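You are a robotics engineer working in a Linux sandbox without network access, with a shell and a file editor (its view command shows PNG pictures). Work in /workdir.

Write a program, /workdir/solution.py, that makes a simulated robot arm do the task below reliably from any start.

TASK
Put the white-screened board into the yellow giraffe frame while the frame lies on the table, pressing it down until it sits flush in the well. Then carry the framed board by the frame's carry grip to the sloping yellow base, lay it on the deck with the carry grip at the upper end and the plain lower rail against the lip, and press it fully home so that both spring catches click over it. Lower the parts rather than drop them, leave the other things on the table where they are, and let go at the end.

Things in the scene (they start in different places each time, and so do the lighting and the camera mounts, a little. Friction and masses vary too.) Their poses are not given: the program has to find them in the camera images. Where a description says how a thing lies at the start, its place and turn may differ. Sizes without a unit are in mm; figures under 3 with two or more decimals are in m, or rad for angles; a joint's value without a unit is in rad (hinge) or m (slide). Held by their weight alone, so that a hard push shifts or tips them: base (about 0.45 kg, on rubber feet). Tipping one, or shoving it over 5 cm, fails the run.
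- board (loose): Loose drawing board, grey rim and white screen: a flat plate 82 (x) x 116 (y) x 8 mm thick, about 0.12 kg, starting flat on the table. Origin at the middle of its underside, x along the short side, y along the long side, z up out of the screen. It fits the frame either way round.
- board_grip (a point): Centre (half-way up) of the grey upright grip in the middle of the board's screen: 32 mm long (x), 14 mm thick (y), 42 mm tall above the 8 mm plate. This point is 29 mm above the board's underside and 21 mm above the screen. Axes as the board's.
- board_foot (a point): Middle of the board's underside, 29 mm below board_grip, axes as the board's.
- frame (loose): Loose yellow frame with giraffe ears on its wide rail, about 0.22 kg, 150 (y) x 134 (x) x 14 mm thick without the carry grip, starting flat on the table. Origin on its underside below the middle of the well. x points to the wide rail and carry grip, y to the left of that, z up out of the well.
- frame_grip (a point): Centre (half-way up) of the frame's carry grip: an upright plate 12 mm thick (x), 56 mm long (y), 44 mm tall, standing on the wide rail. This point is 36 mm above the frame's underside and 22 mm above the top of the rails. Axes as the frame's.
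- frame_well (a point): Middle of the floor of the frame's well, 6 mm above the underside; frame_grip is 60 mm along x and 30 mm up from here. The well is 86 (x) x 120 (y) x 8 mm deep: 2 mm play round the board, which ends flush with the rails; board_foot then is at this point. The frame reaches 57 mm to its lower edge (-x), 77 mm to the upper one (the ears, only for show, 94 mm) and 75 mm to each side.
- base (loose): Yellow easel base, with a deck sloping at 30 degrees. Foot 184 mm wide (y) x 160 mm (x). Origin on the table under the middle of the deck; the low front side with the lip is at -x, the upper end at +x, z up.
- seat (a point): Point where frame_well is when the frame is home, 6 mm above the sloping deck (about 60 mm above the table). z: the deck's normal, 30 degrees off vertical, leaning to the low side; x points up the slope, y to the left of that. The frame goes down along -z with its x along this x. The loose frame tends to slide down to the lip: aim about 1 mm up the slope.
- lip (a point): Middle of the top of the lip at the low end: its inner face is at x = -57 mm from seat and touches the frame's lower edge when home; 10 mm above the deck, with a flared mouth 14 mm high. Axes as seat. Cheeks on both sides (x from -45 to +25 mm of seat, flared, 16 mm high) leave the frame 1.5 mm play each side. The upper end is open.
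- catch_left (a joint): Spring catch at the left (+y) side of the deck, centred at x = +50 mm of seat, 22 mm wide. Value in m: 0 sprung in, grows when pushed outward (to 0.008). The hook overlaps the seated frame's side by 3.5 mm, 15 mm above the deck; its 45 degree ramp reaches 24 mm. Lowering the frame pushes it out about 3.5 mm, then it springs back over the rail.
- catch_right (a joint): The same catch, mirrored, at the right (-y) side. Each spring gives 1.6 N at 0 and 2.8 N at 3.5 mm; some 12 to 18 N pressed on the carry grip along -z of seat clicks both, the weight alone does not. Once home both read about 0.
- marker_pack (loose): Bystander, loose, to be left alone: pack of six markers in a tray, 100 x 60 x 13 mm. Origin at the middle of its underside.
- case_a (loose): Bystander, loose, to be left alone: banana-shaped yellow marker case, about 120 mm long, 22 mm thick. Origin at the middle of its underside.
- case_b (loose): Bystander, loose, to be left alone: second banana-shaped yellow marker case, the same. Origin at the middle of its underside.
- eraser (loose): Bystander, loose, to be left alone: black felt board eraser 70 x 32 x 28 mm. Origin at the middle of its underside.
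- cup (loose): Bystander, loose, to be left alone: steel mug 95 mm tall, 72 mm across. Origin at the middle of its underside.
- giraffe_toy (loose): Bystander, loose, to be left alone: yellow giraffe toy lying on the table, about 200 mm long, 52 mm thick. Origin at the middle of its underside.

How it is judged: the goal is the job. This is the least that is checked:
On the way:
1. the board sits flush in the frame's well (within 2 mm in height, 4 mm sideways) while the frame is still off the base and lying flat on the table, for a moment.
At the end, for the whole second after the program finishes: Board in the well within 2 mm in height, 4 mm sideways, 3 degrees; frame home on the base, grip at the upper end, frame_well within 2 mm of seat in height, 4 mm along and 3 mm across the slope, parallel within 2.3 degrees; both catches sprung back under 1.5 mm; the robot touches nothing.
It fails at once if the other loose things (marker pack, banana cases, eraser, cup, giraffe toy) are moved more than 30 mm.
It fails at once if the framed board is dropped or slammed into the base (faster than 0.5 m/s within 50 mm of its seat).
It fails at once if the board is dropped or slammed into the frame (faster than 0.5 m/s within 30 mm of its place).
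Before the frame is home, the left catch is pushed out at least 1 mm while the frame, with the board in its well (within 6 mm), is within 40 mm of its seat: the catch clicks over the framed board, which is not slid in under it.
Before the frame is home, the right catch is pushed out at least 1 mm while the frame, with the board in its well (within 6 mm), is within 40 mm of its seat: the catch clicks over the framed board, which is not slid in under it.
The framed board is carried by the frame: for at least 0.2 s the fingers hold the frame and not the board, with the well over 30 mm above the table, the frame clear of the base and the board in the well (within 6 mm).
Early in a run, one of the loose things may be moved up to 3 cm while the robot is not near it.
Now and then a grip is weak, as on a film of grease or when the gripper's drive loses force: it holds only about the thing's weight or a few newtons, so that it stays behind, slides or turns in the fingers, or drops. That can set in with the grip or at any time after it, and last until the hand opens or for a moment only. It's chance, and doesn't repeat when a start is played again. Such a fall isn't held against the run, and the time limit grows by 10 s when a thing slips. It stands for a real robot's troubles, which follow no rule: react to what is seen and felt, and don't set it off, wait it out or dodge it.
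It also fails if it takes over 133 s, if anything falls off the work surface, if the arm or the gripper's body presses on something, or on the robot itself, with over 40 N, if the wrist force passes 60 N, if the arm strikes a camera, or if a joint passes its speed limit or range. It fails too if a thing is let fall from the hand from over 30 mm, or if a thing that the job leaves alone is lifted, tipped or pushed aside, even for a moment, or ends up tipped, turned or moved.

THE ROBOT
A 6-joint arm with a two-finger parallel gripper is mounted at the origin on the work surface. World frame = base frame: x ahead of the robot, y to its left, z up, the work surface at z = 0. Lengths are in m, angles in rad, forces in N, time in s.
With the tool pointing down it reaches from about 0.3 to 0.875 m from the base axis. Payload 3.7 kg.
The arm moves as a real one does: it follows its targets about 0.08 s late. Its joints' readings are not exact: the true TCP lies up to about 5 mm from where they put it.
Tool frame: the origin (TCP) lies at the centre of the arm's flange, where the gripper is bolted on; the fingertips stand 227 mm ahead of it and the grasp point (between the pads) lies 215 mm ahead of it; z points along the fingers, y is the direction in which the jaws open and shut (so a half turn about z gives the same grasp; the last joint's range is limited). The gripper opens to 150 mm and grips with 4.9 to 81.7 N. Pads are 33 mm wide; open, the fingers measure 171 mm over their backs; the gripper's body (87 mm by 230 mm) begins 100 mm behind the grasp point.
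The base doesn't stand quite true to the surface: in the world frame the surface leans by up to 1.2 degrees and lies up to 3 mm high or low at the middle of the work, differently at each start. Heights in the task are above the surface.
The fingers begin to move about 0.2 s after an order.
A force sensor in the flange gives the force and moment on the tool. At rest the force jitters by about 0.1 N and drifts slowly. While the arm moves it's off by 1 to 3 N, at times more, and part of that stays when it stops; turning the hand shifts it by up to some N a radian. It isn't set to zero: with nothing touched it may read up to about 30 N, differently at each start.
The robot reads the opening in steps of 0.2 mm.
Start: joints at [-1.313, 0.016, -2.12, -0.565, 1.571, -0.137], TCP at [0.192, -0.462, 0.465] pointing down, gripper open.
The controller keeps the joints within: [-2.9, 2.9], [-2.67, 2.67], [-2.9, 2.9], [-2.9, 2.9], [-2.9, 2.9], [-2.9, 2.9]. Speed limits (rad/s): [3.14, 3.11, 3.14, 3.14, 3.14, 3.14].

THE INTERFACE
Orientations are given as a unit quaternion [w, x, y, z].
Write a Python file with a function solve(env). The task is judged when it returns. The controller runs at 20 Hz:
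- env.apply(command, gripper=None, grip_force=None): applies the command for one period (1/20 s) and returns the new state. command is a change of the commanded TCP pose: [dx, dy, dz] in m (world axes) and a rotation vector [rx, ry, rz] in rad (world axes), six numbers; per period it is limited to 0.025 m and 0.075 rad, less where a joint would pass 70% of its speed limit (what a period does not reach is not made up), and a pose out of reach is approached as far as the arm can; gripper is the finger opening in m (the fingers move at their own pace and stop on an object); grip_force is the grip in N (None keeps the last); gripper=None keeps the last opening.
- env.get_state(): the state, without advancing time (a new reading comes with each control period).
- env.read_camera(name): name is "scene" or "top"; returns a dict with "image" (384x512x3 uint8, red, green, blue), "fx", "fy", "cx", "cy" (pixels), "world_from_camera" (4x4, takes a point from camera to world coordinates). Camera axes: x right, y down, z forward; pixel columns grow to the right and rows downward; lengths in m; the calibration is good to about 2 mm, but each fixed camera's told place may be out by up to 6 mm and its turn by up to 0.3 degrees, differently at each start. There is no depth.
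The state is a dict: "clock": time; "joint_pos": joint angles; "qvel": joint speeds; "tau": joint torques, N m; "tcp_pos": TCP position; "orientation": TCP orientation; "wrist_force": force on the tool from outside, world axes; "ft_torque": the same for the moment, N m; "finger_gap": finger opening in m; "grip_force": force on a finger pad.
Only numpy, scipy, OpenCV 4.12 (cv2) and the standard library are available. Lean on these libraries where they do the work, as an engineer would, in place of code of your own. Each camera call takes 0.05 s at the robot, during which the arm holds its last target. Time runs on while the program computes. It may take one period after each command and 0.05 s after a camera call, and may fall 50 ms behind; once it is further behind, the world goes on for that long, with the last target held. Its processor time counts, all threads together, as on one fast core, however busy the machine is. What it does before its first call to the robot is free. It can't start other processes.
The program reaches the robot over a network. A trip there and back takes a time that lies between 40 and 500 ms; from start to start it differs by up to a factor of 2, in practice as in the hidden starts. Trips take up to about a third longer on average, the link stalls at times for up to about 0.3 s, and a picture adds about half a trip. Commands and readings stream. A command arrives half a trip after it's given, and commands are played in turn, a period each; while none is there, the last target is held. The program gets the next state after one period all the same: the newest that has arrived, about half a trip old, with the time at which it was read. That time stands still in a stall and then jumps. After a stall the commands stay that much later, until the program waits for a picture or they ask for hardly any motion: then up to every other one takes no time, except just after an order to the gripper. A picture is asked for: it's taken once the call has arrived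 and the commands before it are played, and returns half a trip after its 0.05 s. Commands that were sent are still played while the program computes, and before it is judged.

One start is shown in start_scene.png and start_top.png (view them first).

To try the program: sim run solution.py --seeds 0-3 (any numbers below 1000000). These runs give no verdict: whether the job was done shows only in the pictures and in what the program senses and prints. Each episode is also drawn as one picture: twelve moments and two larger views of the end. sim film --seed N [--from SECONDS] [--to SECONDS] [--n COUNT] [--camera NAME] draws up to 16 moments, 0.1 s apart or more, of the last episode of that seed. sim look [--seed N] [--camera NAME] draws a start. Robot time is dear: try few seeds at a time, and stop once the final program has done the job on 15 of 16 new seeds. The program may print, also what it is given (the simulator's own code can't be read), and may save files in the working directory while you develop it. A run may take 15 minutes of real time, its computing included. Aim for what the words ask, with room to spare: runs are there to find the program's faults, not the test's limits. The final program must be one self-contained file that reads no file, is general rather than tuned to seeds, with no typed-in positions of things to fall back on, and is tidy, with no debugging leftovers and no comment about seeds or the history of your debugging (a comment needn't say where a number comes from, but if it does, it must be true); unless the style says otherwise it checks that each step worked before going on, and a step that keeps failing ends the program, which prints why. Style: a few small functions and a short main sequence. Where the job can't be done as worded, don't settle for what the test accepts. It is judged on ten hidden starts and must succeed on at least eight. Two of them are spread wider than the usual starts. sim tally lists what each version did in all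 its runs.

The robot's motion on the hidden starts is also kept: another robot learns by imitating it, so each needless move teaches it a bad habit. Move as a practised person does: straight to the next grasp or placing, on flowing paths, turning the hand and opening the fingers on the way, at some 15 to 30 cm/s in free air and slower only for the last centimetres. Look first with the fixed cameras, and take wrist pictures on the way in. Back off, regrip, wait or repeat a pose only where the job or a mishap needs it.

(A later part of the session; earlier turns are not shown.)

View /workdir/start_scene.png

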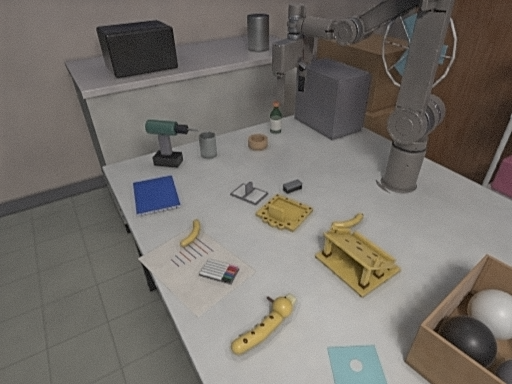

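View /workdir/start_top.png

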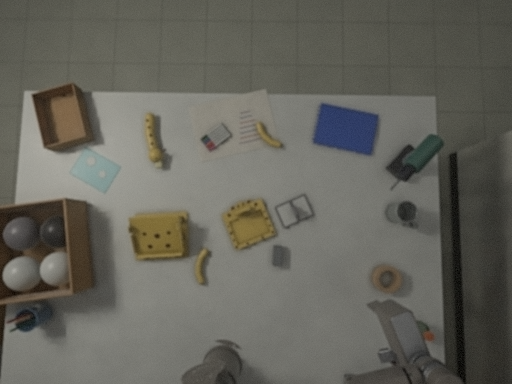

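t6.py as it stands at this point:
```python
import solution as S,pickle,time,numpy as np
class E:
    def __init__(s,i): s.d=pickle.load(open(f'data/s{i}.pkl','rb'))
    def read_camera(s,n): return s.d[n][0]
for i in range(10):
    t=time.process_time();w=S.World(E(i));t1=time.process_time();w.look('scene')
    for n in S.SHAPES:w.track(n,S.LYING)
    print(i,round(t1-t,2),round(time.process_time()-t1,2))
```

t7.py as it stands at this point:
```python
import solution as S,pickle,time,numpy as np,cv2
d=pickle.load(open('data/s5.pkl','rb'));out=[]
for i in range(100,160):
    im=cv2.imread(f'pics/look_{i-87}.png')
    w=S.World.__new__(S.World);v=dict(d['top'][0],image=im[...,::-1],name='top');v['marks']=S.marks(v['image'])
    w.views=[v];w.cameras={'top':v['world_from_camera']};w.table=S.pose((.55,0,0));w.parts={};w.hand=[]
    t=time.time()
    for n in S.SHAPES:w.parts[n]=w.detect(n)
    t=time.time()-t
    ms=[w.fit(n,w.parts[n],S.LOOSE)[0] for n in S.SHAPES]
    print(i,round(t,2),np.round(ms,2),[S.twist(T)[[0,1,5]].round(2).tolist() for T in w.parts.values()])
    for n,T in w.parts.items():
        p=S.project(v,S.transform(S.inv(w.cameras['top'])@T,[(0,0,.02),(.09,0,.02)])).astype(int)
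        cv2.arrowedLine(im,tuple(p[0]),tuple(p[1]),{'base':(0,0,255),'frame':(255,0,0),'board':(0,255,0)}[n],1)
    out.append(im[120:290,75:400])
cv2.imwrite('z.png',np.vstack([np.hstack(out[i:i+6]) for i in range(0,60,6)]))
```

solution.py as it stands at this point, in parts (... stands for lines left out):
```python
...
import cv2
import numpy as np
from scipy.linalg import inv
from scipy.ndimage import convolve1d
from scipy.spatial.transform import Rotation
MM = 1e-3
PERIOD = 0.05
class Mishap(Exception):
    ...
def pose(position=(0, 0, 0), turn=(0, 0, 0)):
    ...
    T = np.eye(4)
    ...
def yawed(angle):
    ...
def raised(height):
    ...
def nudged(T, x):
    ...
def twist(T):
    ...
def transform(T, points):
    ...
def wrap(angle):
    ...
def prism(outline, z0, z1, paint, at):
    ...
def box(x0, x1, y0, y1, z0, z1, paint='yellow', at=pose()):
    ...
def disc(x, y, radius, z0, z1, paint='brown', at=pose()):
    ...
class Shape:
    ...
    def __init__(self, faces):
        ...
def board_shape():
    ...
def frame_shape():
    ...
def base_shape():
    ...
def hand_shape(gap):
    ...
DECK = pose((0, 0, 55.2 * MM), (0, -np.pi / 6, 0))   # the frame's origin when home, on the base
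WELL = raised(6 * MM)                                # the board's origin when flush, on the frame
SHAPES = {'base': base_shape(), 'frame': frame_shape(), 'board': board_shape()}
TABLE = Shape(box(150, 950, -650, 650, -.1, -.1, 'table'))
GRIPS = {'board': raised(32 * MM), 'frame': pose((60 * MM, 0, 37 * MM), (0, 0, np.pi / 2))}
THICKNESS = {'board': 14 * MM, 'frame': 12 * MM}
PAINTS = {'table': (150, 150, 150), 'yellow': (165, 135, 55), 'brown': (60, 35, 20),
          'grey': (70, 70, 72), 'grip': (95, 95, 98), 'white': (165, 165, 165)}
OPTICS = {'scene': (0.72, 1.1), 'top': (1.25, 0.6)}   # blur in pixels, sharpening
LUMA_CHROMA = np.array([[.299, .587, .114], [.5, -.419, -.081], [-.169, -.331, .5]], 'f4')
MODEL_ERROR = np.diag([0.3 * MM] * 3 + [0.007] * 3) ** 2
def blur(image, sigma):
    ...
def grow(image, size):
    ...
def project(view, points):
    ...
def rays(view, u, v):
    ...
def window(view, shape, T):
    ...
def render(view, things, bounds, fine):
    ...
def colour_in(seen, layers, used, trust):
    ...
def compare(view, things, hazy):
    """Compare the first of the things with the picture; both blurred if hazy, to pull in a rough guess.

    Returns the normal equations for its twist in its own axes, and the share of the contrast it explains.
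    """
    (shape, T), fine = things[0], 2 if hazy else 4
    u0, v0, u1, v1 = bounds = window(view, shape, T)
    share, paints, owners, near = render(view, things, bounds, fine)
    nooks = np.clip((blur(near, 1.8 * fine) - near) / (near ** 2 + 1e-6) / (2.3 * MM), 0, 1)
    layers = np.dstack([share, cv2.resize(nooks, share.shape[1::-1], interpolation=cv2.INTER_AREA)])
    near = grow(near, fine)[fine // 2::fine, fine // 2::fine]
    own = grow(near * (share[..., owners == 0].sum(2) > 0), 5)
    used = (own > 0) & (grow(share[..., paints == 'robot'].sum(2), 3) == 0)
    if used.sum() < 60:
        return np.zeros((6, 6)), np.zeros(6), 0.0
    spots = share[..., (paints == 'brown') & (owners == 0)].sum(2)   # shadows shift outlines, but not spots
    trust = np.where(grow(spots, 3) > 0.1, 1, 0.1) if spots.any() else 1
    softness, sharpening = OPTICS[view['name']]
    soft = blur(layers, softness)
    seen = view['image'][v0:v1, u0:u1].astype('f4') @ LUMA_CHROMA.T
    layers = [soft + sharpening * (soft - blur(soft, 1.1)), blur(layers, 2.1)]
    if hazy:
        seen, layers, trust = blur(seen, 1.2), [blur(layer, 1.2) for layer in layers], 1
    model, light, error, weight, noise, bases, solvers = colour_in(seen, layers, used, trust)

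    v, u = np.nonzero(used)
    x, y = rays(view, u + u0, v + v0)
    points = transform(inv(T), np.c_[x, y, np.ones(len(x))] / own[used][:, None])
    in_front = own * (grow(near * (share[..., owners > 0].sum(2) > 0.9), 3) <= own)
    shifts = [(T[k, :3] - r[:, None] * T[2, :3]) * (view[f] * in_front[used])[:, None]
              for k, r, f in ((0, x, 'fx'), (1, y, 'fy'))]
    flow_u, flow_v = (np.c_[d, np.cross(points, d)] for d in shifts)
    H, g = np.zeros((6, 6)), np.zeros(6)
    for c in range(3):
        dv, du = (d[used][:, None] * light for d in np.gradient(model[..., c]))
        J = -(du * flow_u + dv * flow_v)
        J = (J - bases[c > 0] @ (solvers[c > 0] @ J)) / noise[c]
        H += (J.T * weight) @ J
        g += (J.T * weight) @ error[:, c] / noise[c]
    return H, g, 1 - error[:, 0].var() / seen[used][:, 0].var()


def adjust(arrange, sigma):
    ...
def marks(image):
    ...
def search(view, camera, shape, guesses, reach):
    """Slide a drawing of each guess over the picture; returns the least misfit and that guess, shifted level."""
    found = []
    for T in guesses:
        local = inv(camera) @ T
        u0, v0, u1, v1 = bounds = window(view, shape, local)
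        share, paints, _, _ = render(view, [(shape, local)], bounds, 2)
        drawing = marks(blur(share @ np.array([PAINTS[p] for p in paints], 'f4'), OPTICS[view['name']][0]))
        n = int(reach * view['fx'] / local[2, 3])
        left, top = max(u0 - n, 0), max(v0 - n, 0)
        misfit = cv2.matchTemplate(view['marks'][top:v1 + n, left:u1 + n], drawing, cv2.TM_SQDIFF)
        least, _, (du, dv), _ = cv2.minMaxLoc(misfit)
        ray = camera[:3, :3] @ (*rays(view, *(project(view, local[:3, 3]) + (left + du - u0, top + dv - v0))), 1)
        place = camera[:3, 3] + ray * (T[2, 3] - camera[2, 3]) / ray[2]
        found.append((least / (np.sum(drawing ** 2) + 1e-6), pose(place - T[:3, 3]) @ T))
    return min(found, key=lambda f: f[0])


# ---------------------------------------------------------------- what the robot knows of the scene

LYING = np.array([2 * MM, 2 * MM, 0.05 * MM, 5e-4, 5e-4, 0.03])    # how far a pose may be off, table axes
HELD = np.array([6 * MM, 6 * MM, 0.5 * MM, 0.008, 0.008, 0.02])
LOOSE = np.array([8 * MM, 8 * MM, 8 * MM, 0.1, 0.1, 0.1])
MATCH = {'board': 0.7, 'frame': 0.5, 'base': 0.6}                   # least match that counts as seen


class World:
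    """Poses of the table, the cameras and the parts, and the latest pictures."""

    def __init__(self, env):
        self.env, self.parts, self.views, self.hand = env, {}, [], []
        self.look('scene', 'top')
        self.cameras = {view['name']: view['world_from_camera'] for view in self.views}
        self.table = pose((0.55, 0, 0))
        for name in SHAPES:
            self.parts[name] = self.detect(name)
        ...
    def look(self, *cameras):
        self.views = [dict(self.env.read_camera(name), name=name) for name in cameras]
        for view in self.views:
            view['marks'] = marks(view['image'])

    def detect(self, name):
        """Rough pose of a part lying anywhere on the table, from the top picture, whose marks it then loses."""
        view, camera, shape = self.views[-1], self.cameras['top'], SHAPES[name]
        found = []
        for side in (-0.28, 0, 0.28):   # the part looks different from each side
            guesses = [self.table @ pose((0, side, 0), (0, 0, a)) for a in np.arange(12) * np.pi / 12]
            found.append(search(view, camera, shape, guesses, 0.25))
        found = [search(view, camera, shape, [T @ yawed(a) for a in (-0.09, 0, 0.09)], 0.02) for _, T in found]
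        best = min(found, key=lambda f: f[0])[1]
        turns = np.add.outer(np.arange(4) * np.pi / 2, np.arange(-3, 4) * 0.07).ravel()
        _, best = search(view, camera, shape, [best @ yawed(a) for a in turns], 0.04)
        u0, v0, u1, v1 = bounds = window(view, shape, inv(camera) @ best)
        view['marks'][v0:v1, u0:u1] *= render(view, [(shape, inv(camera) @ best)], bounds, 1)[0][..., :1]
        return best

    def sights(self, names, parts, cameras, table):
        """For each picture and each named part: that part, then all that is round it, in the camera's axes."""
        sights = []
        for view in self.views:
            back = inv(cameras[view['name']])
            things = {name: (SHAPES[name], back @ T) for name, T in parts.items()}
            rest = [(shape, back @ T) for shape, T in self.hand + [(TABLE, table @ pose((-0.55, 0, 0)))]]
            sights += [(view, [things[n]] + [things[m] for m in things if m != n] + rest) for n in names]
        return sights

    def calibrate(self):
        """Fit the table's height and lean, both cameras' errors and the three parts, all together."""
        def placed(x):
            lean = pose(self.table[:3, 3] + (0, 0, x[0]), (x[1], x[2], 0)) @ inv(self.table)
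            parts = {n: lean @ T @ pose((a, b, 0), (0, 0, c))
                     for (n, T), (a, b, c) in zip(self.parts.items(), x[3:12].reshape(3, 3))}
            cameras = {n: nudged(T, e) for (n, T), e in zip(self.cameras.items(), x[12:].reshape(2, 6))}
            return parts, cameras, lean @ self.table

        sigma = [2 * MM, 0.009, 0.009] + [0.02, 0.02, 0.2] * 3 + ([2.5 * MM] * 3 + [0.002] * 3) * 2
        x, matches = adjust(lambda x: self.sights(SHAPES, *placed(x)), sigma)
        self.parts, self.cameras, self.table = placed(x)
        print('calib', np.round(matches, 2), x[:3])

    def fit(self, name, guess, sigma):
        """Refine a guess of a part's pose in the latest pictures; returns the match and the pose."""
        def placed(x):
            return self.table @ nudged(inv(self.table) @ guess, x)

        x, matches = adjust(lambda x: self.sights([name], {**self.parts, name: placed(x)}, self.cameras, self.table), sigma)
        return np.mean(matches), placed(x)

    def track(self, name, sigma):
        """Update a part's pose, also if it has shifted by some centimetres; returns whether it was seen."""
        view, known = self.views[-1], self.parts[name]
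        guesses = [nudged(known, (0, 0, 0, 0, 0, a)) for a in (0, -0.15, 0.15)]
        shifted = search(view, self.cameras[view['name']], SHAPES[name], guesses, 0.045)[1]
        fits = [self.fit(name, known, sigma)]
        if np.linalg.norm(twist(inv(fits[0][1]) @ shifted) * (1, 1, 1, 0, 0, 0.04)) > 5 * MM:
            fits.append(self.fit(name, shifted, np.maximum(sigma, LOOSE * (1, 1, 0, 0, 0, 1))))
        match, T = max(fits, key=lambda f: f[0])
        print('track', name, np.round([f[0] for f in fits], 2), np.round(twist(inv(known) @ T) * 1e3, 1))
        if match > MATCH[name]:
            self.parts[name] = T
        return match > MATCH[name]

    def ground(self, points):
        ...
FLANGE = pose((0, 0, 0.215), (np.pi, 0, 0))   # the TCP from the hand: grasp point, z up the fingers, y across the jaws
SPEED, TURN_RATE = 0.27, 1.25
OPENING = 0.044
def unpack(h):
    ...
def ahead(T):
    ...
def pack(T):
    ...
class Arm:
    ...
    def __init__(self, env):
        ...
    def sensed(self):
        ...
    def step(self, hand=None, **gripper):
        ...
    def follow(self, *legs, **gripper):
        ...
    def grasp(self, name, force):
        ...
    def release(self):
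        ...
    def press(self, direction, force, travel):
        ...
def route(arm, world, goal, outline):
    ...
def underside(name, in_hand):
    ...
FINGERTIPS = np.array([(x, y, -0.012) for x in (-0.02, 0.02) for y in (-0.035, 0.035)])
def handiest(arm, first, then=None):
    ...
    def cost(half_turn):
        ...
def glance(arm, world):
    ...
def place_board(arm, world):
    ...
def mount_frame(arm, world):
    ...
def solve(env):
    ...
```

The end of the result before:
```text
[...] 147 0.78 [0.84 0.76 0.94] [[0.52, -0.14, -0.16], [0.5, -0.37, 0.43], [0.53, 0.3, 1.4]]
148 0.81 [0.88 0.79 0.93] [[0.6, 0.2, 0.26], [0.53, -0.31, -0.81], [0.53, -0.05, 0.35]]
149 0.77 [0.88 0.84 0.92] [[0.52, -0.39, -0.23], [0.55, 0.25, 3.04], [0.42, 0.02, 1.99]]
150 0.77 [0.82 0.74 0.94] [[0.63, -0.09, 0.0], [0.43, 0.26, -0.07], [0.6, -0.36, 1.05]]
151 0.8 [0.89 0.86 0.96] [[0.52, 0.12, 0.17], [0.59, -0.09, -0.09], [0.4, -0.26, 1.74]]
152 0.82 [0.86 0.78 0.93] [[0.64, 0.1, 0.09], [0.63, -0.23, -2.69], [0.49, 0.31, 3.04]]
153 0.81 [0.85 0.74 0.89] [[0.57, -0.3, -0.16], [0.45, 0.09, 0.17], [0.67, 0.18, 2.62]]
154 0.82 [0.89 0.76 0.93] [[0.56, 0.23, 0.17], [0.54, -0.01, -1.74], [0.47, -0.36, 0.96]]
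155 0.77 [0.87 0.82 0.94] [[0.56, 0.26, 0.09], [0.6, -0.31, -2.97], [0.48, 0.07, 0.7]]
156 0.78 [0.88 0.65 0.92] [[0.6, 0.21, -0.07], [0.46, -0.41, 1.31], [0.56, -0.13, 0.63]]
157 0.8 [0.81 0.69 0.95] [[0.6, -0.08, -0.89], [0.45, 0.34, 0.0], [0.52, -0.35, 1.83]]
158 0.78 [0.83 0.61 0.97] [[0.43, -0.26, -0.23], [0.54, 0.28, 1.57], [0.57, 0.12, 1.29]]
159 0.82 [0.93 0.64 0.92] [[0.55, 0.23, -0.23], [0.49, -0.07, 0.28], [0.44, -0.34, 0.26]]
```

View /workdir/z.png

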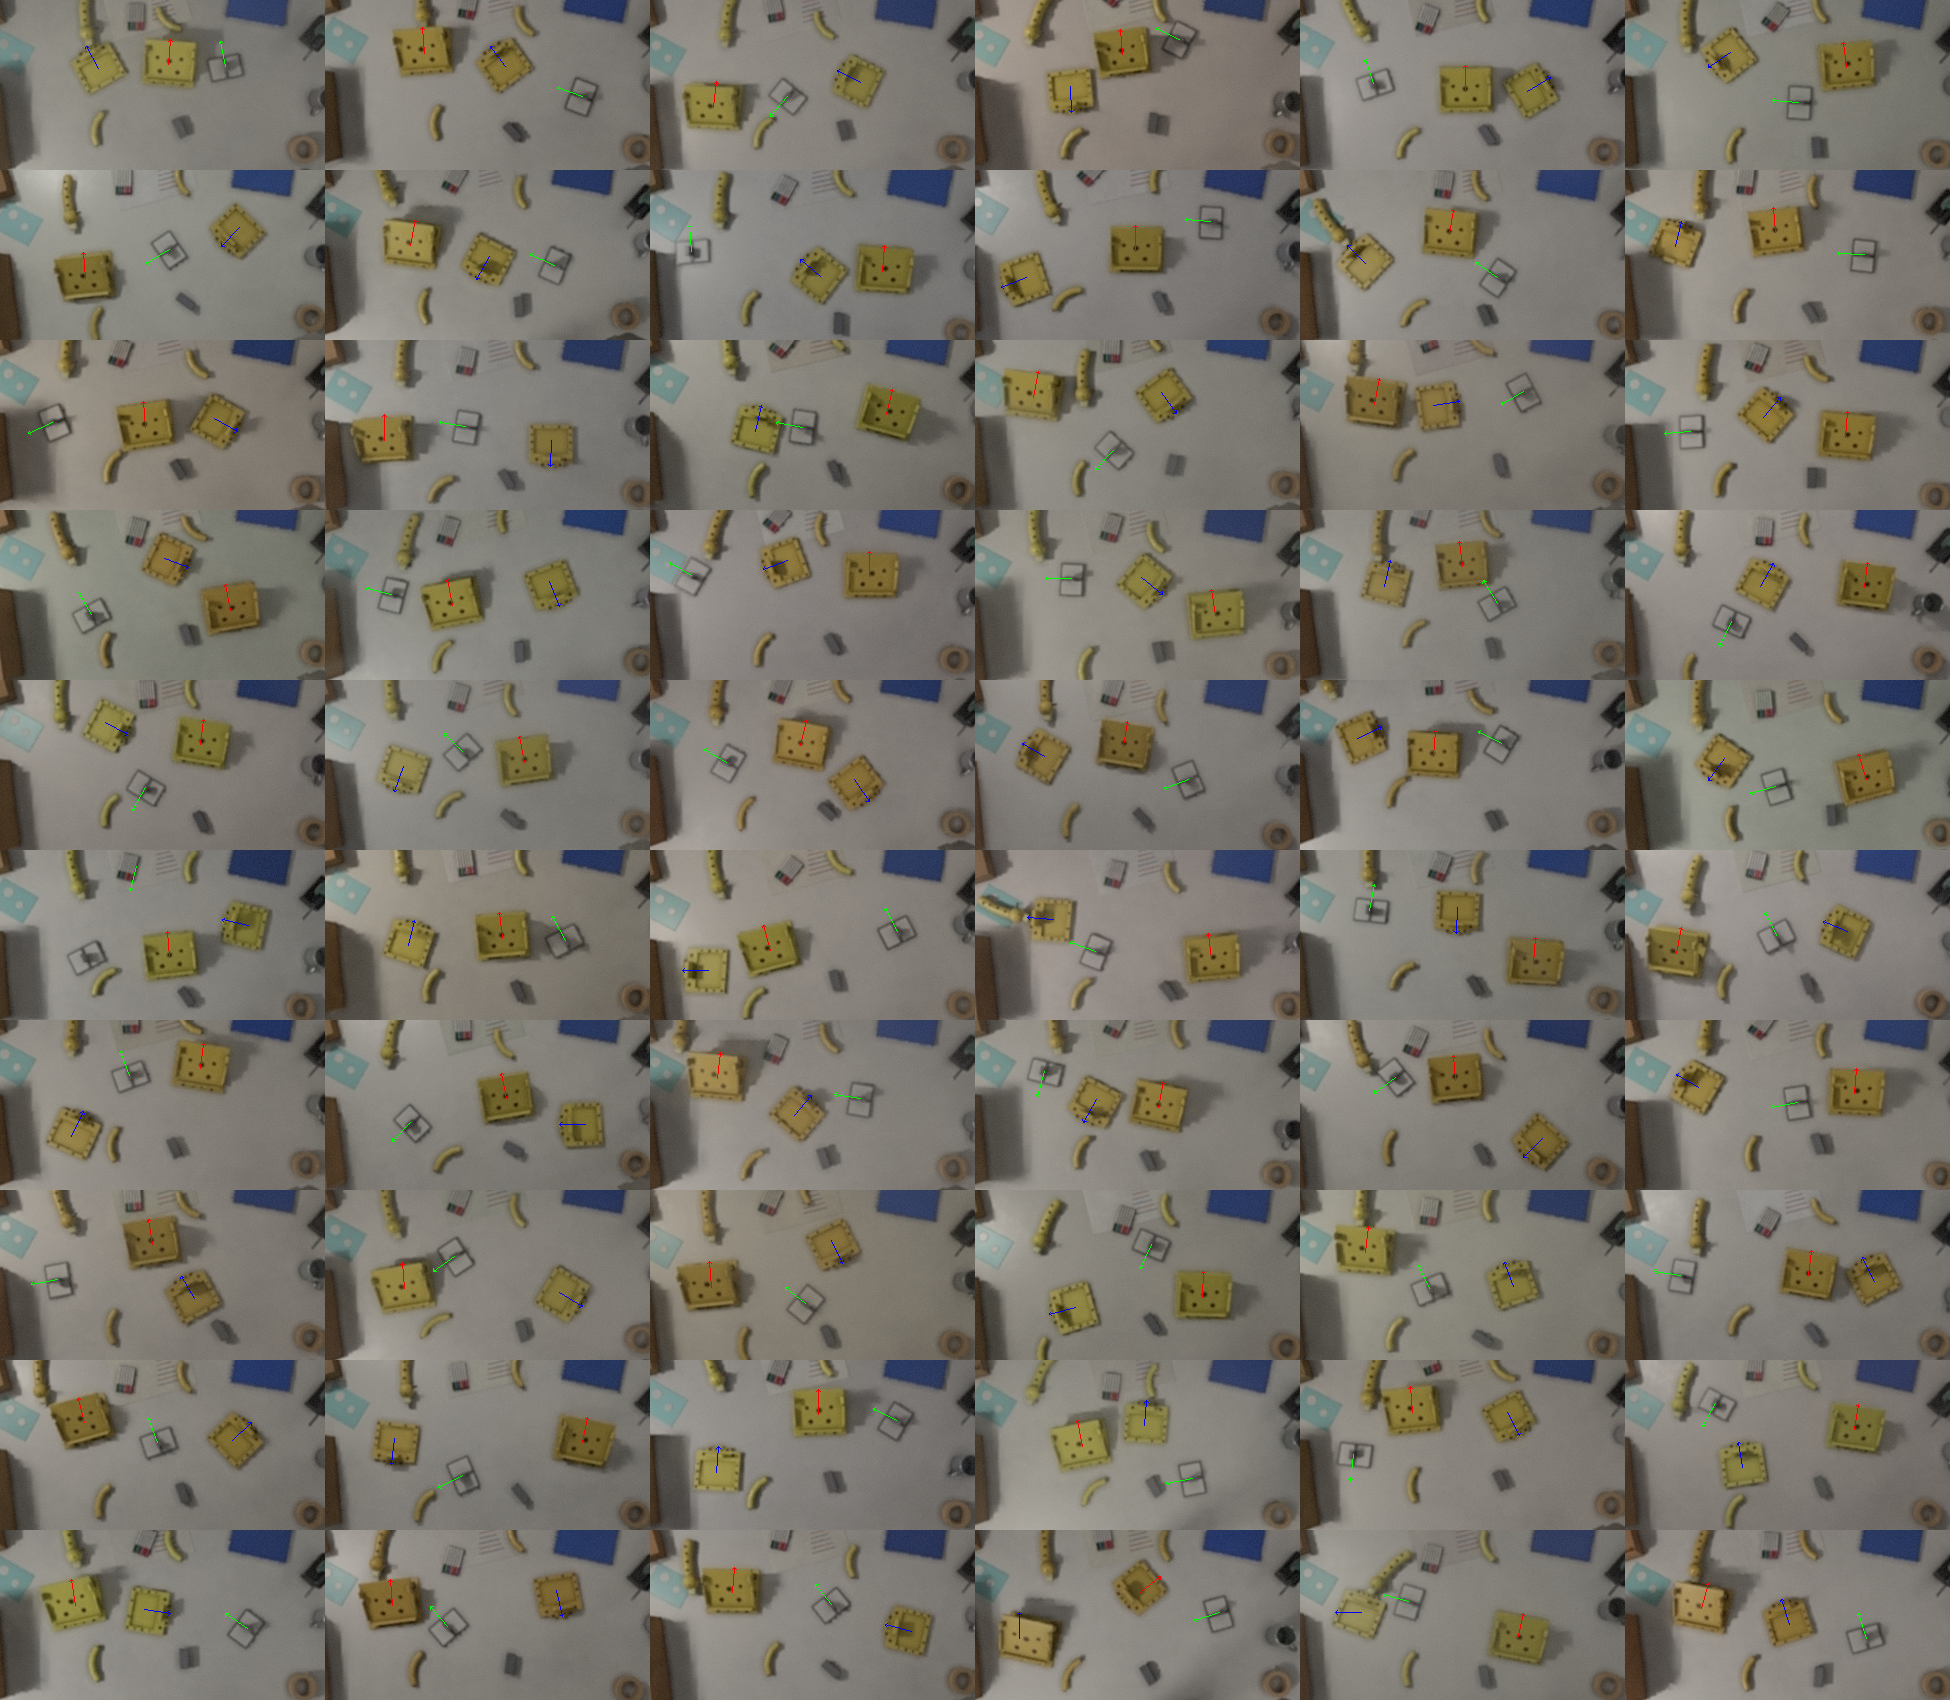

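```bash
cd /workdir; python3 - <<'E'
s=open('solution.py').read()
a=s.index("        found = [search(view, camera, shape, [T @");b=s.index("        u0, v0, u1, v1 = bounds = window(view, shape, inv(camera) @ best)")
s=s[:a]+'''        found.sort(key=lambda f: f[0])
        turns = np.add.outer(np.arange(4) * np.pi / 2, (-0.1, 0, 0.1)).ravel()
        fits = []
        for misfit, T in found:
            if misfit < found[0][0] + 0.25 and all(np.linalg.norm((T - other)[:3, 3]) > 0.04 for _, other in fits):
                _, T = search(view, camera, shape, [T @ yawed(a) for a in turns], 0.03)
                fits.append(self.fit(name, T, SHIFTED, [view]))
        self.dbg.append([round(float(f[0]), 2) for f in fits])
        _, best = max(fits, key=lambda f: f[0])
'''+s[b:]
s=s.replace("return H, g, 1 - error[:, 0].var() / seen[used][:, 0].var()","return H, g, 1 - np.abs(error[:, 0]).sum() / np.abs(seen - blur(seen, 3))[used][:, 0].sum()")
s=s.replace("def sights(self, names,","def sights(self, views, names,").replace("        for view in self.views:\n            back","        for view in views:\n            back").replace("self.sights(SHAPES","self.sights(self.views, SHAPES")
s=s.replace("def fit(self, name, guess, sigma):","def fit(self, name, guess, sigma, views=None):").replace("self.sights([name]","self.sights(views or self.views, [name]")
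s=s.replace("HELD = np","SHIFTED = np.array([0.01, 0.01, 0.05 * MM, 5e-4, 5e-4, 0.1])\nHELD = np").replace("LOOSE * (1, 1, 0, 0, 0, 1)","SHIFTED")
s=s.replace('''latest pictures."""

''','''latest pictures."""
    dbg = []

''',1)
s=s.replace("MATCH = {'board': 0.7, 'frame': 0.5, 'base': 0.6}","MATCH = {'board': 0.2, 'frame': 0.2, 'base': 0.2}")
open('solution.py','w').write(s)
E
sed -i 's/^    ms=.*/    ms=w.dbg[-3:]/; s/np.round(ms,2)/ms/' t7.py;  export OMP_NUM_THREADS=1 OPENBLAS_NUM_THREADS=1; python3 t7.py; python3 t6.py | grep -v track
```

```text
100 0.92 [[0.43], [0.28], [0.57]] [[0.59, -0.09, -0.1], [0.58, 0.15, 0.51], [0.58, -0.29, 0.19]]
101 0.82 [[0.33], [0.21], [0.66, -0.0]] [[0.64, 0.15, 0.06], [0.58, -0.13, 0.6], [0.48, -0.39, 1.19]]
102 1.0 [[0.33, -0.08], [0.27], [0.66]] [[0.45, 0.27, -0.08], [0.53, -0.23, 1.09], [0.48, 0.02, 2.44]]
103 1.0 [[0.26, -0.11], [0.19], [0.56, 0.19]] [[0.63, -0.02, 0.12], [0.52, 0.17, -3.04], [0.68, -0.22, 1.08]]
104 0.72 [[0.4], [0.32], [0.62]] [[0.5, -0.08, -0.0], [0.5, -0.29, -1.05], [0.53, 0.24, 0.32]]
105 0.71 [[0.34], [0.27], [0.69]] [[0.58, -0.27, 0.09], [0.64, 0.13, 2.22], [0.46, -0.11, 1.49]]
106 1.1 [[0.36, -0.11], [0.29], [0.66]] [[0.45, 0.19, 0.09], [0.61, -0.34, 2.33], [0.54, -0.09, 2.15]]
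107 1.05 [[0.39, -0.09], [0.22], [0.61]] [[0.56, 0.19, -0.15], [0.52, -0.07, 2.65], [0.48, -0.3, 1.16]]
108 1.02 [[0.35, -0.08], [0.19], [0.45]] [[0.46, -0.31, -0.08], [0.45, -0.1, 0.89], [0.54, 0.35, 0.07]]
109 0.78 [[0.35], [0.27], [0.71]] [[0.53, -0.06, -0.03], [0.45, 0.31, 1.9], [0.63, -0.33, 1.5]]
110 0.75 [[0.4], [0.3], [0.63]] [[0.59, -0.02, -0.13], [0.5, 0.27, 0.8], [0.44, -0.19, 0.95]]
111 0.85 [[0.28], [0.2], [0.73, 0.01]] [[0.6, -0.03, 0.1], [0.56, 0.33, -0.35], [0.52, -0.33, 1.45]]
112 1.15 [[0.26, -0.05], [0.31], [0.58, 0.03, -0.26]] [[0.52, -0.01, 0.13], [0.54, -0.25, -2.12], [0.54, 0.31, 1.95]]
113 1.08 [[0.13, -0.15], [0.25, -0.18], [0.71]] [[0.47, 0.28, 0.05], [0.46, -0.29, 3.11], [0.52, 0.01, 1.39]]
114 1.05 [[0.22, -0.01], [-0.18], [0.63, -0.01]] [[0.56, -0.33, -0.28], [0.51, 0.11, 1.3], [0.52, -0.03, 1.41]]
115 1.11 [[0.29, -0.1, -0.08], [0.27], [0.58]] [[0.63, 0.29, -0.15], [0.64, -0.15, -2.53], [0.44, 0.02, 2.38]]
116 0.81 [[0.27], [0.24], [0.6]] [[0.6, 0.23, -0.15], [0.59, 0.03, -1.44], [0.63, -0.28, 2.03]]
117 0.72 [[0.36], [0.27], [0.72]] [[0.48, -0.27, -0.11], [0.55, 0.02, -0.74], [0.51, 0.27, 1.61]]
118 0.97 [[0.3], [-0.13], [0.62, 0.1, -0.04]] [[0.47, -0.3, 0.16], [0.64, -0.08, -0.42], [0.46, 0.18, 0.51]]
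119 1.0 [[0.4, -0.05], [0.26], [0.62]] [[0.49, 0.05, 0.18], [0.56, -0.28, -2.8], [0.53, 0.26, 1.33]]
120 0.84 [[0.37], [0.23], [0.62]] [[0.58, -0.27, -0.02], [0.64, 0.02, 1.91], [0.6, 0.35, 1.07]]
121 1.17 [[0.43], [0.28, -0.19], [0.67]] [[0.45, -0.33, 0.08], [0.58, -0.08, -2.28], [0.58, 0.16, 1.53]]
122 0.77 [[0.37], [0.32], [0.63]] [[0.62, -0.07, 0.07], [0.56, 0.2, -0.25], [0.49, -0.19, 0.5]]
123 0.8 [[0.38], [0.25], [0.63, -0.02]] [[0.54, -0.33, -0.14], [0.56, 0.03, -0.51], [0.43, 0.13, 2.7]]
124 0.81 [[0.33], [0.38], [0.6, 0.07]] [[0.59, -0.2, -0.18], [0.67, 0.13, -2.07], [0.44, -0.01, 2.59]]
125 0.82 [[0.25], [0.35], [0.64]] [[0.53, -0.19, 0.13], [0.52, 0.22, 2.81], [0.57, 0.02, 0.75]]
126 1.06 [[0.42, -0.1], [0.31], [0.62]] [[0.59, -0.03, -0.21], [0.47, -0.21, -2.5], [0.53, 0.23, 1.06]]
127 0.97 [[0.39, -0.13], [0.3], [0.63]] [[0.58, -0.02, -0.18], [0.56, 0.25, 1.04], [0.47, -0.24, 1.95]]
128 0.93 [[0.37], [0.37, -0.08], [0.65]] [[0.55, 0.03, -0.09], [0.62, 0.3, -1.15], [0.59, -0.2, 1.01]]
129 0.75 [[0.36], [0.21], [0.75]] [[0.47, -0.34, 0.24], [0.55, 0.15, 2.53], [0.45, -0.03, 1.86]]
130 0.91 [[0.3], [0.23], [0.02, 0.15, 0.09]] [[0.45, -0.09, 0.1], [0.55, -0.36, 1.32], [0.42, 0.25, 0.47]]
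131 0.93 [[0.28], [0.21], [0.56, 0.13, 0.19]] [[0.51, -0.12, 0.06], [0.49, 0.21, -0.32], [0.5, -0.33, 0.47]]
132 0.71 [[0.32], [0.26], [0.68]] [[0.47, 0.08, 0.24], [0.41, 0.29, 1.52], [0.53, -0.36, 0.44]]
133 0.7 [[0.35], [0.06], [0.64]] [[0.43, -0.32, 0.09], [0.58, 0.22, 1.48], [0.47, 0.08, 1.21]]
134 0.8 [[0.32], [0.2], [0.57, -0.21]] [[0.42, -0.31, -0.08], [0.62, -0.05, 3.07], [0.61, 0.25, -0.12]]
135 0.91 [[0.27, -0.09], [0.22], [0.67]] [[0.46, 0.31, -0.18], [0.53, -0.28, 1.11], [0.52, -0.03, 0.47]]
136 0.84 [[0.39, -0.2], [0.31], [0.59]] [[0.65, -0.2, -0.18], [0.42, 0.25, -0.42], [0.63, 0.05, 0.34]]
137 0.76 [[0.34], [0.28], [0.64]] [[0.54, -0.13, 0.16], [0.45, -0.4, 1.6], [0.46, 0.19, 2.33]]
138 1.14 [[0.38, -0.1], [0.21], [0.64]] [[0.62, 0.26, -0.11], [0.49, -0.0, -0.73], [0.54, -0.23, 1.4]]
139 0.99 [[0.36, -0.07], [0.24], [0.58]] [[0.51, -0.14, -0.23], [0.55, 0.08, 2.64], [0.64, 0.26, 2.88]]
140 0.82 [[0.38], [0.28], [0.5, -0.12]] [[0.61, -0.05, 0.08], [0.4, -0.34, 2.37], [0.63, 0.17, 2.25]]
141 0.7 [[0.3], [-0.19], [0.69]] [[0.56, -0.3, -0.06], [0.6, 0.26, -2.1], [0.53, -0.1, 1.71]]
142 0.83 [[0.32], [0.16], [0.58, 0.17]] [[0.63, -0.03, 0.14], [0.44, -0.18, 0.48], [0.51, 0.3, 1.73]]
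143 1.04 [[0.31, -0.09], [0.29, -0.11], [0.64]] [[0.48, 0.22, 0.15], [0.46, -0.31, -2.13], [0.59, 0.04, 2.15]]
144 0.85 [[0.26, -0.09], [0.33], [0.72]] [[0.48, 0.28, 0.08], [0.64, -0.13, -2.69], [0.42, -0.04, 0.87]]
145 0.75 [[0.27], [0.29], [0.61, 0.16]] [[0.44, -0.29, -0.04], [0.42, 0.15, 1.85], [0.63, -0.12, 2.72]]
146 1.02 [[0.17, -0.02], [0.24], [0.54]] [[0.61, 0.27, -0.11], [0.48, -0.24, 0.31], [0.48, 0.05, 0.39]]
147 0.71 [[0.34], [0.25], [0.69]] [[0.52, -0.14, -0.19], [0.5, -0.37, 0.46], [0.53, 0.3, 1.39]]
148 0.97 [[0.32, -0.01], [0.29], [0.63]] [[0.61, 0.2, 0.26], [0.53, -0.31, -0.82], [0.53, -0.05, 0.34]]
149 1.07 [[0.34, -0.16], [0.31], [0.59, -0.06, 0.19]] [[0.52, -0.39, -0.21], [0.55, 0.25, 3.01], [0.42, 0.02, 1.96]]
150 0.72 [[0.31], [0.25], [0.64]] [[0.63, -0.09, 0.02], [0.43, 0.26, -0.07], [0.6, -0.36, 1.0]]
151 0.81 [[0.32, -0.01], [0.34], [0.72]] [[0.52, 0.12, 0.18], [0.59, -0.09, -0.09], [0.4, -0.25, 1.74]]
152 0.94 [[0.29, -0.13], [0.36], [0.6]] [[0.64, 0.11, 0.08], [0.63, -0.22, -2.66], [0.5, 0.31, 3.01]]
153 0.73 [[0.3], [0.28], [0.62]] [[0.57, -0.3, -0.16], [0.45, 0.09, 0.15], [0.67, 0.18, 2.65]]
154 0.75 [[0.26], [0.32], [0.64]] [[0.56, 0.23, 0.21], [0.54, -0.0, -1.76], [0.47, -0.36, 0.92]]
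155 0.96 [[0.28, -0.09], [0.33], [0.67]] [[0.56, 0.26, 0.11], [0.6, -0.31, -2.98], [0.48, 0.07, 0.71]]
156 0.94 [[0.24, -0.04], [0.3], [0.63]] [[0.6, 0.21, -0.04], [0.46, -0.41, 1.3], [0.56, -0.13, 0.66]]
157 1.14 [[-0.16, 0.43], [0.28], [0.72]] [[0.44, 0.3, -0.24], [0.63, -0.08, 2.24], [0.52, -0.35, 1.82]]
158 0.72 [[0.35], [-0.11], [0.75]] [[0.43, -0.25, -0.21], [0.54, 0.28, 1.52], [0.57, 0.12, 1.26]]
159 0.97 [[-0.09, 0.37], [0.22], [0.61, 0.15]] [[0.55, 0.23, -0.21], [0.49, -0.07, 0.3], [0.44, -0.33, 0.27]]
calib [0.39 0.4  0.73 0.36 0.21 0.61] [0.00278941 0.01371607 0.00512257]
0 1.89 0.16
calib [0.42 0.39 0.69 0.37 0.25 0.59] [ 0.00050656 -0.00311598  0.01043028]
1 1.98 0.14
calib [0.37 0.3  0.68 0.38 0.27 0.68] [-0.00097188  0.02152112  0.00209774]
2 1.6 0.11
calib [0.32 0.4  0.75 0.3  0.27 0.63] [-0.00026676  0.00232301 -0.01986295]
3 1.31 0.13
calib [0.41 0.46 0.58 0.29 0.21 0.48] [ 0.00096546 -0.00584767  0.01576423]
4 1.21 0.1
calib [0.42 0.47 0.69 0.34 0.25 0.65] [0.0011567 0.0135268 0.0055207]
5 1.33 0.12
calib [0.39 0.37 0.67 0.44 0.24 0.65] [0.0002427  0.00368344 0.01339953]
6 1.11 0.16
calib [0.3  0.44 0.71 0.36 0.26 0.61] [ 0.00113731  0.0096851  -0.00308067]
7 1.75 0.12
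calib [0.39 0.21 0.68 0.39 0.25 0.56] [ 0.00055005 -0.00656219  0.00471941]
8 1.42 0.14
calib [0.4  0.41 0.75 0.27 0.12 0.65] [ 0.00049909 -0.00520002  0.01430568]
9 1.39 0.11
```

```bash
cd /workdir; python3 - <<'E'
s=open('solution.py').read()
a=s.index("        found.sort(");b=s.index("        self.dbg.append")
s=s[:a]+'''        fits = []
        for _, T in sorted(found, key=lambda f: f[0]):
            ways = [search(view, camera, shape, [T @ yawed(way + a) for a in (-0.1, 0, 0.1)], 0.03)
                    for way in np.arange(4) * np.pi / 2]
            for _, guess in sorted(ways, key=lambda f: f[0]):
                if not any(match > SURE[name] for match, _ in fits):
                    fits.append(self.fit(name, guess, SHIFTED, [view]))
            if fits[-1][0] > SURE[name]:
                break
'''+s[b:]
s=s.replace("return H, g, 1 - np.abs(error[:, 0]).sum() / np.abs(seen - blur(seen, 3))[used][:, 0].sum()","detail = np.abs(seen - blur(seen, 3))[used][:, 0]\n    return H, g, 1 - trust[used] @ np.abs(error[:, 0]) / (trust[used] @ detail)")
s=s.replace("np.where(grow(spots, 3) > 0.1, 1, 0.1) if spots.any() else 1","np.where(grow(spots, 3) > 0.1, 1, 0.1) if spots.any() and not hazy else np.ones(used.shape)").replace("seen, layers, trust = blur(seen, 1.2), [blur(layer, 1.2) for layer in layers], 1","seen, layers = blur(seen, 1.2), [blur(layer, 1.2) for layer in layers]")
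s=s.replace("MATCH = {","SURE = {'board': 0.4, 'frame': 0.25, 'base': 0.25}\nMATCH = {")
open('solution.py','w').write(s)
E
export OMP_NUM_THREADS=1 OPENBLAS_NUM_THREADS=1; python3 t7.py; python3 t6.py | grep -v track
```

```text
100 0.77 [[0.66], [0.46], [0.57]] [[0.59, -0.09, -0.1], [0.58, 0.15, 0.51], [0.58, -0.29, 0.19]]
101 0.91 [[0.58], [0.42], [0.66]] [[0.64, 0.15, 0.06], [0.58, -0.13, 0.6], [0.48, -0.39, 1.19]]
102 0.77 [[0.56], [0.45], [0.66]] [[0.45, 0.27, -0.08], [0.53, -0.23, 1.09], [0.48, 0.02, 2.44]]
103 0.74 [[0.55], [0.42], [0.56]] [[0.63, -0.02, 0.12], [0.52, 0.17, -3.04], [0.68, -0.22, 1.08]]
104 0.67 [[0.67], [0.49], [0.62]] [[0.5, -0.08, -0.0], [0.5, -0.29, -1.05], [0.53, 0.24, 0.32]]
105 0.68 [[0.64], [0.46], [0.69]] [[0.58, -0.27, 0.09], [0.64, 0.13, 2.22], [0.46, -0.11, 1.49]]
106 0.73 [[0.52], [0.5], [0.66]] [[0.45, 0.19, 0.09], [0.61, -0.34, 2.33], [0.54, -0.09, 2.15]]
107 0.68 [[0.58], [0.4], [0.61]] [[0.56, 0.19, -0.15], [0.52, -0.07, 2.65], [0.48, -0.3, 1.16]]
108 0.67 [[0.58], [0.43], [0.45]] [[0.46, -0.31, -0.08], [0.45, -0.1, 0.89], [0.54, 0.35, 0.07]]
109 0.74 [[0.62], [0.42], [0.71]] [[0.53, -0.06, -0.03], [0.45, 0.31, 1.9], [0.63, -0.33, 1.5]]
110 0.78 [[0.66], [0.44], [0.63]] [[0.59, -0.02, -0.13], [0.5, 0.27, 0.8], [0.44, -0.19, 0.95]]
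111 0.85 [[0.61], [0.4], [0.73]] [[0.6, -0.03, 0.1], [0.56, 0.33, -0.35], [0.52, -0.33, 1.45]]
112 0.72 [[0.58], [0.47], [0.58]] [[0.52, -0.01, 0.13], [0.54, -0.25, -2.12], [0.54, 0.31, 1.95]]
113 0.7 [[0.45], [0.43], [0.71]] [[0.47, 0.28, 0.05], [0.46, -0.29, 3.11], [0.52, 0.01, 1.39]]
114 0.77 [[0.47], [0.03, 0.37], [0.63]] [[0.56, -0.33, -0.28], [0.5, 0.13, -0.26], [0.52, -0.03, 1.41]]
115 0.69 [[0.5], [0.46], [0.58]] [[0.63, 0.29, -0.15], [0.64, -0.15, -2.53], [0.44, 0.02, 2.38]]
116 0.68 [[0.53], [0.46], [0.6]] [[0.6, 0.23, -0.15], [0.59, 0.03, -1.44], [0.63, -0.28, 2.03]]
117 0.64 [[0.64], [0.47], [0.72]] [[0.48, -0.27, -0.11], [0.55, 0.02, -0.74], [0.51, 0.27, 1.61]]
118 0.75 [[0.52], [0.05, 0.47], [0.62]] [[0.47, -0.3, 0.16], [0.65, -0.08, -2.03], [0.46, 0.18, 0.51]]
119 0.7 [[0.61], [0.43], [0.62]] [[0.49, 0.05, 0.18], [0.56, -0.28, -2.8], [0.53, 0.26, 1.33]]
120 0.71 [[0.65], [0.45], [0.62]] [[0.58, -0.27, -0.02], [0.64, 0.02, 1.91], [0.6, 0.35, 1.07]]
121 0.66 [[0.62], [0.45], [0.67]] [[0.45, -0.33, 0.08], [0.58, -0.08, -2.28], [0.58, 0.16, 1.53]]
122 0.72 [[0.62], [0.42], [0.63]] [[0.62, -0.07, 0.07], [0.56, 0.2, -0.25], [0.49, -0.19, 0.5]]
123 0.7 [[0.61], [0.46], [0.63]] [[0.54, -0.33, -0.14], [0.56, 0.03, -0.51], [0.43, 0.13, 2.7]]
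124 0.71 [[0.64], [0.49], [0.6]] [[0.59, -0.2, -0.18], [0.67, 0.13, -2.07], [0.44, -0.01, 2.59]]
125 0.7 [[0.59], [0.53], [0.64]] [[0.53, -0.19, 0.13], [0.52, 0.22, 2.81], [0.57, 0.02, 0.75]]
126 0.75 [[0.63], [0.46], [0.62]] [[0.59, -0.03, -0.21], [0.47, -0.21, -2.5], [0.53, 0.23, 1.06]]
127 0.76 [[0.57], [0.52], [0.63]] [[0.58, -0.02, -0.18], [0.56, 0.25, 1.04], [0.47, -0.24, 1.95]]
128 0.73 [[0.6], [0.5], [0.65]] [[0.55, 0.03, -0.09], [0.62, 0.3, -1.15], [0.59, -0.2, 1.01]]
129 0.73 [[0.6], [0.41], [0.75]] [[0.47, -0.34, 0.24], [0.55, 0.15, 2.53], [0.45, -0.03, 1.86]]
130 1.27 [[0.58], [0.43], [0.02, 0.02, -0.02, -0.02, 0.15, 0.15, 0.05, 0.05, 0.09, 0.09, 0.22, 0.22]] [[0.45, -0.09, 0.1], [0.55, -0.36, 1.32], [0.53, -0.48, -1.84]]
131 0.79 [[0.48], [0.41], [0.56]] [[0.51, -0.12, 0.06], [0.49, 0.21, -0.32], [0.5, -0.33, 0.47]]
132 0.7 [[0.5], [0.43], [0.68]] [[0.47, 0.08, 0.24], [0.41, 0.29, 1.52], [0.53, -0.36, 0.44]]
133 0.68 [[0.54], [0.27], [0.64]] [[0.43, -0.32, 0.09], [0.58, 0.22, 1.48], [0.47, 0.08, 1.21]]
134 0.68 [[0.56], [0.47], [0.57]] [[0.42, -0.31, -0.08], [0.62, -0.05, 3.07], [0.61, 0.25, -0.12]]
135 0.74 [[0.4], [0.44], [0.67]] [[0.46, 0.31, -0.18], [0.53, -0.28, 1.11], [0.52, -0.03, 0.47]]
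136 0.69 [[0.65], [0.49], [0.59]] [[0.65, -0.2, -0.18], [0.42, 0.25, -0.42], [0.63, 0.05, 0.34]]
137 0.74 [[0.56], [0.47], [0.64]] [[0.54, -0.13, 0.16], [0.45, -0.4, 1.6], [0.46, 0.19, 2.33]]
138 0.67 [[0.55], [0.42], [0.64]] [[0.62, 0.26, -0.11], [0.49, -0.0, -0.73], [0.54, -0.23, 1.4]]
139 0.76 [[0.61], [0.43], [0.58]] [[0.51, -0.14, -0.23], [0.55, 0.08, 2.64], [0.64, 0.26, 2.88]]
140 0.76 [[0.63], [0.47], [0.5]] [[0.61, -0.05, 0.08], [0.4, -0.34, 2.37], [0.63, 0.17, 2.25]]
141 0.85 [[0.58], [0.08, 0.38], [0.69]] [[0.56, -0.3, -0.06], [0.59, 0.24, 1.05], [0.53, -0.1, 1.71]]
142 0.75 [[0.56], [0.38], [0.58]] [[0.63, -0.03, 0.14], [0.44, -0.18, 0.48], [0.51, 0.3, 1.73]]
143 0.72 [[0.57], [0.45], [0.64]] [[0.48, 0.22, 0.15], [0.46, -0.31, -2.13], [0.59, 0.04, 2.15]]
144 0.72 [[0.52], [0.52], [0.72]] [[0.48, 0.28, 0.08], [0.64, -0.13, -2.69], [0.42, -0.04, 0.87]]
145 0.69 [[0.48], [0.48], [0.61]] [[0.44, -0.29, -0.04], [0.42, 0.15, 1.85], [0.63, -0.12, 2.72]]
146 0.73 [[0.48], [0.39], [0.54]] [[0.61, 0.27, -0.11], [0.48, -0.24, 0.31], [0.48, 0.05, 0.39]]
147 0.71 [[0.59], [0.44], [0.69]] [[0.52, -0.14, -0.19], [0.5, -0.37, 0.46], [0.53, 0.3, 1.39]]
148 0.72 [[0.53], [0.49], [0.63]] [[0.61, 0.2, 0.26], [0.53, -0.31, -0.82], [0.53, -0.05, 0.34]]
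149 0.68 [[0.58], [0.5], [0.59]] [[0.52, -0.39, -0.21], [0.55, 0.25, 3.01], [0.42, 0.02, 1.96]]
150 0.69 [[0.64], [0.45], [0.64]] [[0.63, -0.09, 0.02], [0.43, 0.26, -0.07], [0.6, -0.36, 1.0]]
151 0.64 [[0.6], [0.47], [0.72]] [[0.52, 0.12, 0.18], [0.59, -0.09, -0.09], [0.4, -0.25, 1.74]]
152 0.66 [[0.61], [0.5], [0.6]] [[0.64, 0.11, 0.08], [0.63, -0.22, -2.66], [0.5, 0.31, 3.01]]
153 0.65 [[0.57], [0.48], [0.62]] [[0.57, -0.3, -0.16], [0.45, 0.09, 0.15], [0.67, 0.18, 2.65]]
154 0.7 [[0.58], [0.48], [0.64]] [[0.56, 0.23, 0.21], [0.54, -0.0, -1.76], [0.47, -0.36, 0.92]]
155 0.68 [[0.55], [0.52], [0.67]] [[0.56, 0.26, 0.11], [0.6, -0.31, -2.98], [0.48, 0.07, 0.71]]
156 0.72 [[0.56], [0.48], [0.63]] [[0.6, 0.21, -0.04], [0.46, -0.41, 1.3], [0.56, -0.13, 0.66]]
157 1.83 [[0.02, -0.02, 0.12, 0.01, 0.01, 0.06, 0.11, 0.07, 0.56], [0.5], [0.72]] [[0.44, 0.3, -0.24], [0.63, -0.08, 2.24], [0.52, -0.35, 1.82]]
158 0.81 [[0.59], [0.05, 0.06, 0.43], [0.75]] [[0.43, -0.25, -0.21], [0.52, 0.3, -0.36], [0.57, 0.12, 1.26]]
159 1.72 [[0.17, 0.14, 0.06, -0.02, 0.12, 0.14, 0.06, -0.05, 0.52], [0.42], [0.61]] [[0.55, 0.23, -0.21], [0.49, -0.07, 0.3], [0.44, -0.33, 0.27]]
calib [0.6  0.56 0.73 0.62 0.43 0.61] [0.00278941 0.01371607 0.00512257]
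0 1.43 0.11
calib [0.54 0.52 0.69 0.5  0.45 0.59] [ 0.00050656 -0.00311598  0.01043028]
1 1.38 0.13
calib [0.49 0.52 0.68 0.63 0.47 0.68] [-0.00097188  0.02152112  0.00209774]
2 1.05 0.1
calib [0.54 0.56 0.75 0.61 0.44 0.63] [-0.00026676  0.00232301 -0.01986295]
3 1.3 0.13
calib [0.52 0.6  0.58 0.59 0.44 0.48] [ 0.00096546 -0.00584767  0.01576423]
4 1.04 0.1
calib [0.64 0.67 0.69 0.6  0.44 0.65] [0.0011567 0.0135268 0.0055207]
5 1.13 0.12
calib [0.53 0.61 0.67 0.69 0.46 0.65] [0.0002427  0.00368344 0.01339953]
6 1.1 0.17
calib [0.5  0.6  0.71 0.59 0.47 0.61] [ 0.00113731  0.0096851  -0.00308067]
7 1.48 0.12
calib [0.55 0.47 0.68 0.6  0.44 0.56] [ 0.00055005 -0.00656219  0.00471941]
8 1.19 0.13
calib [0.62 0.6  0.75 0.54 0.38 0.65] [ 0.00049909 -0.00520002  0.01430568]
9 1.3 0.12
```

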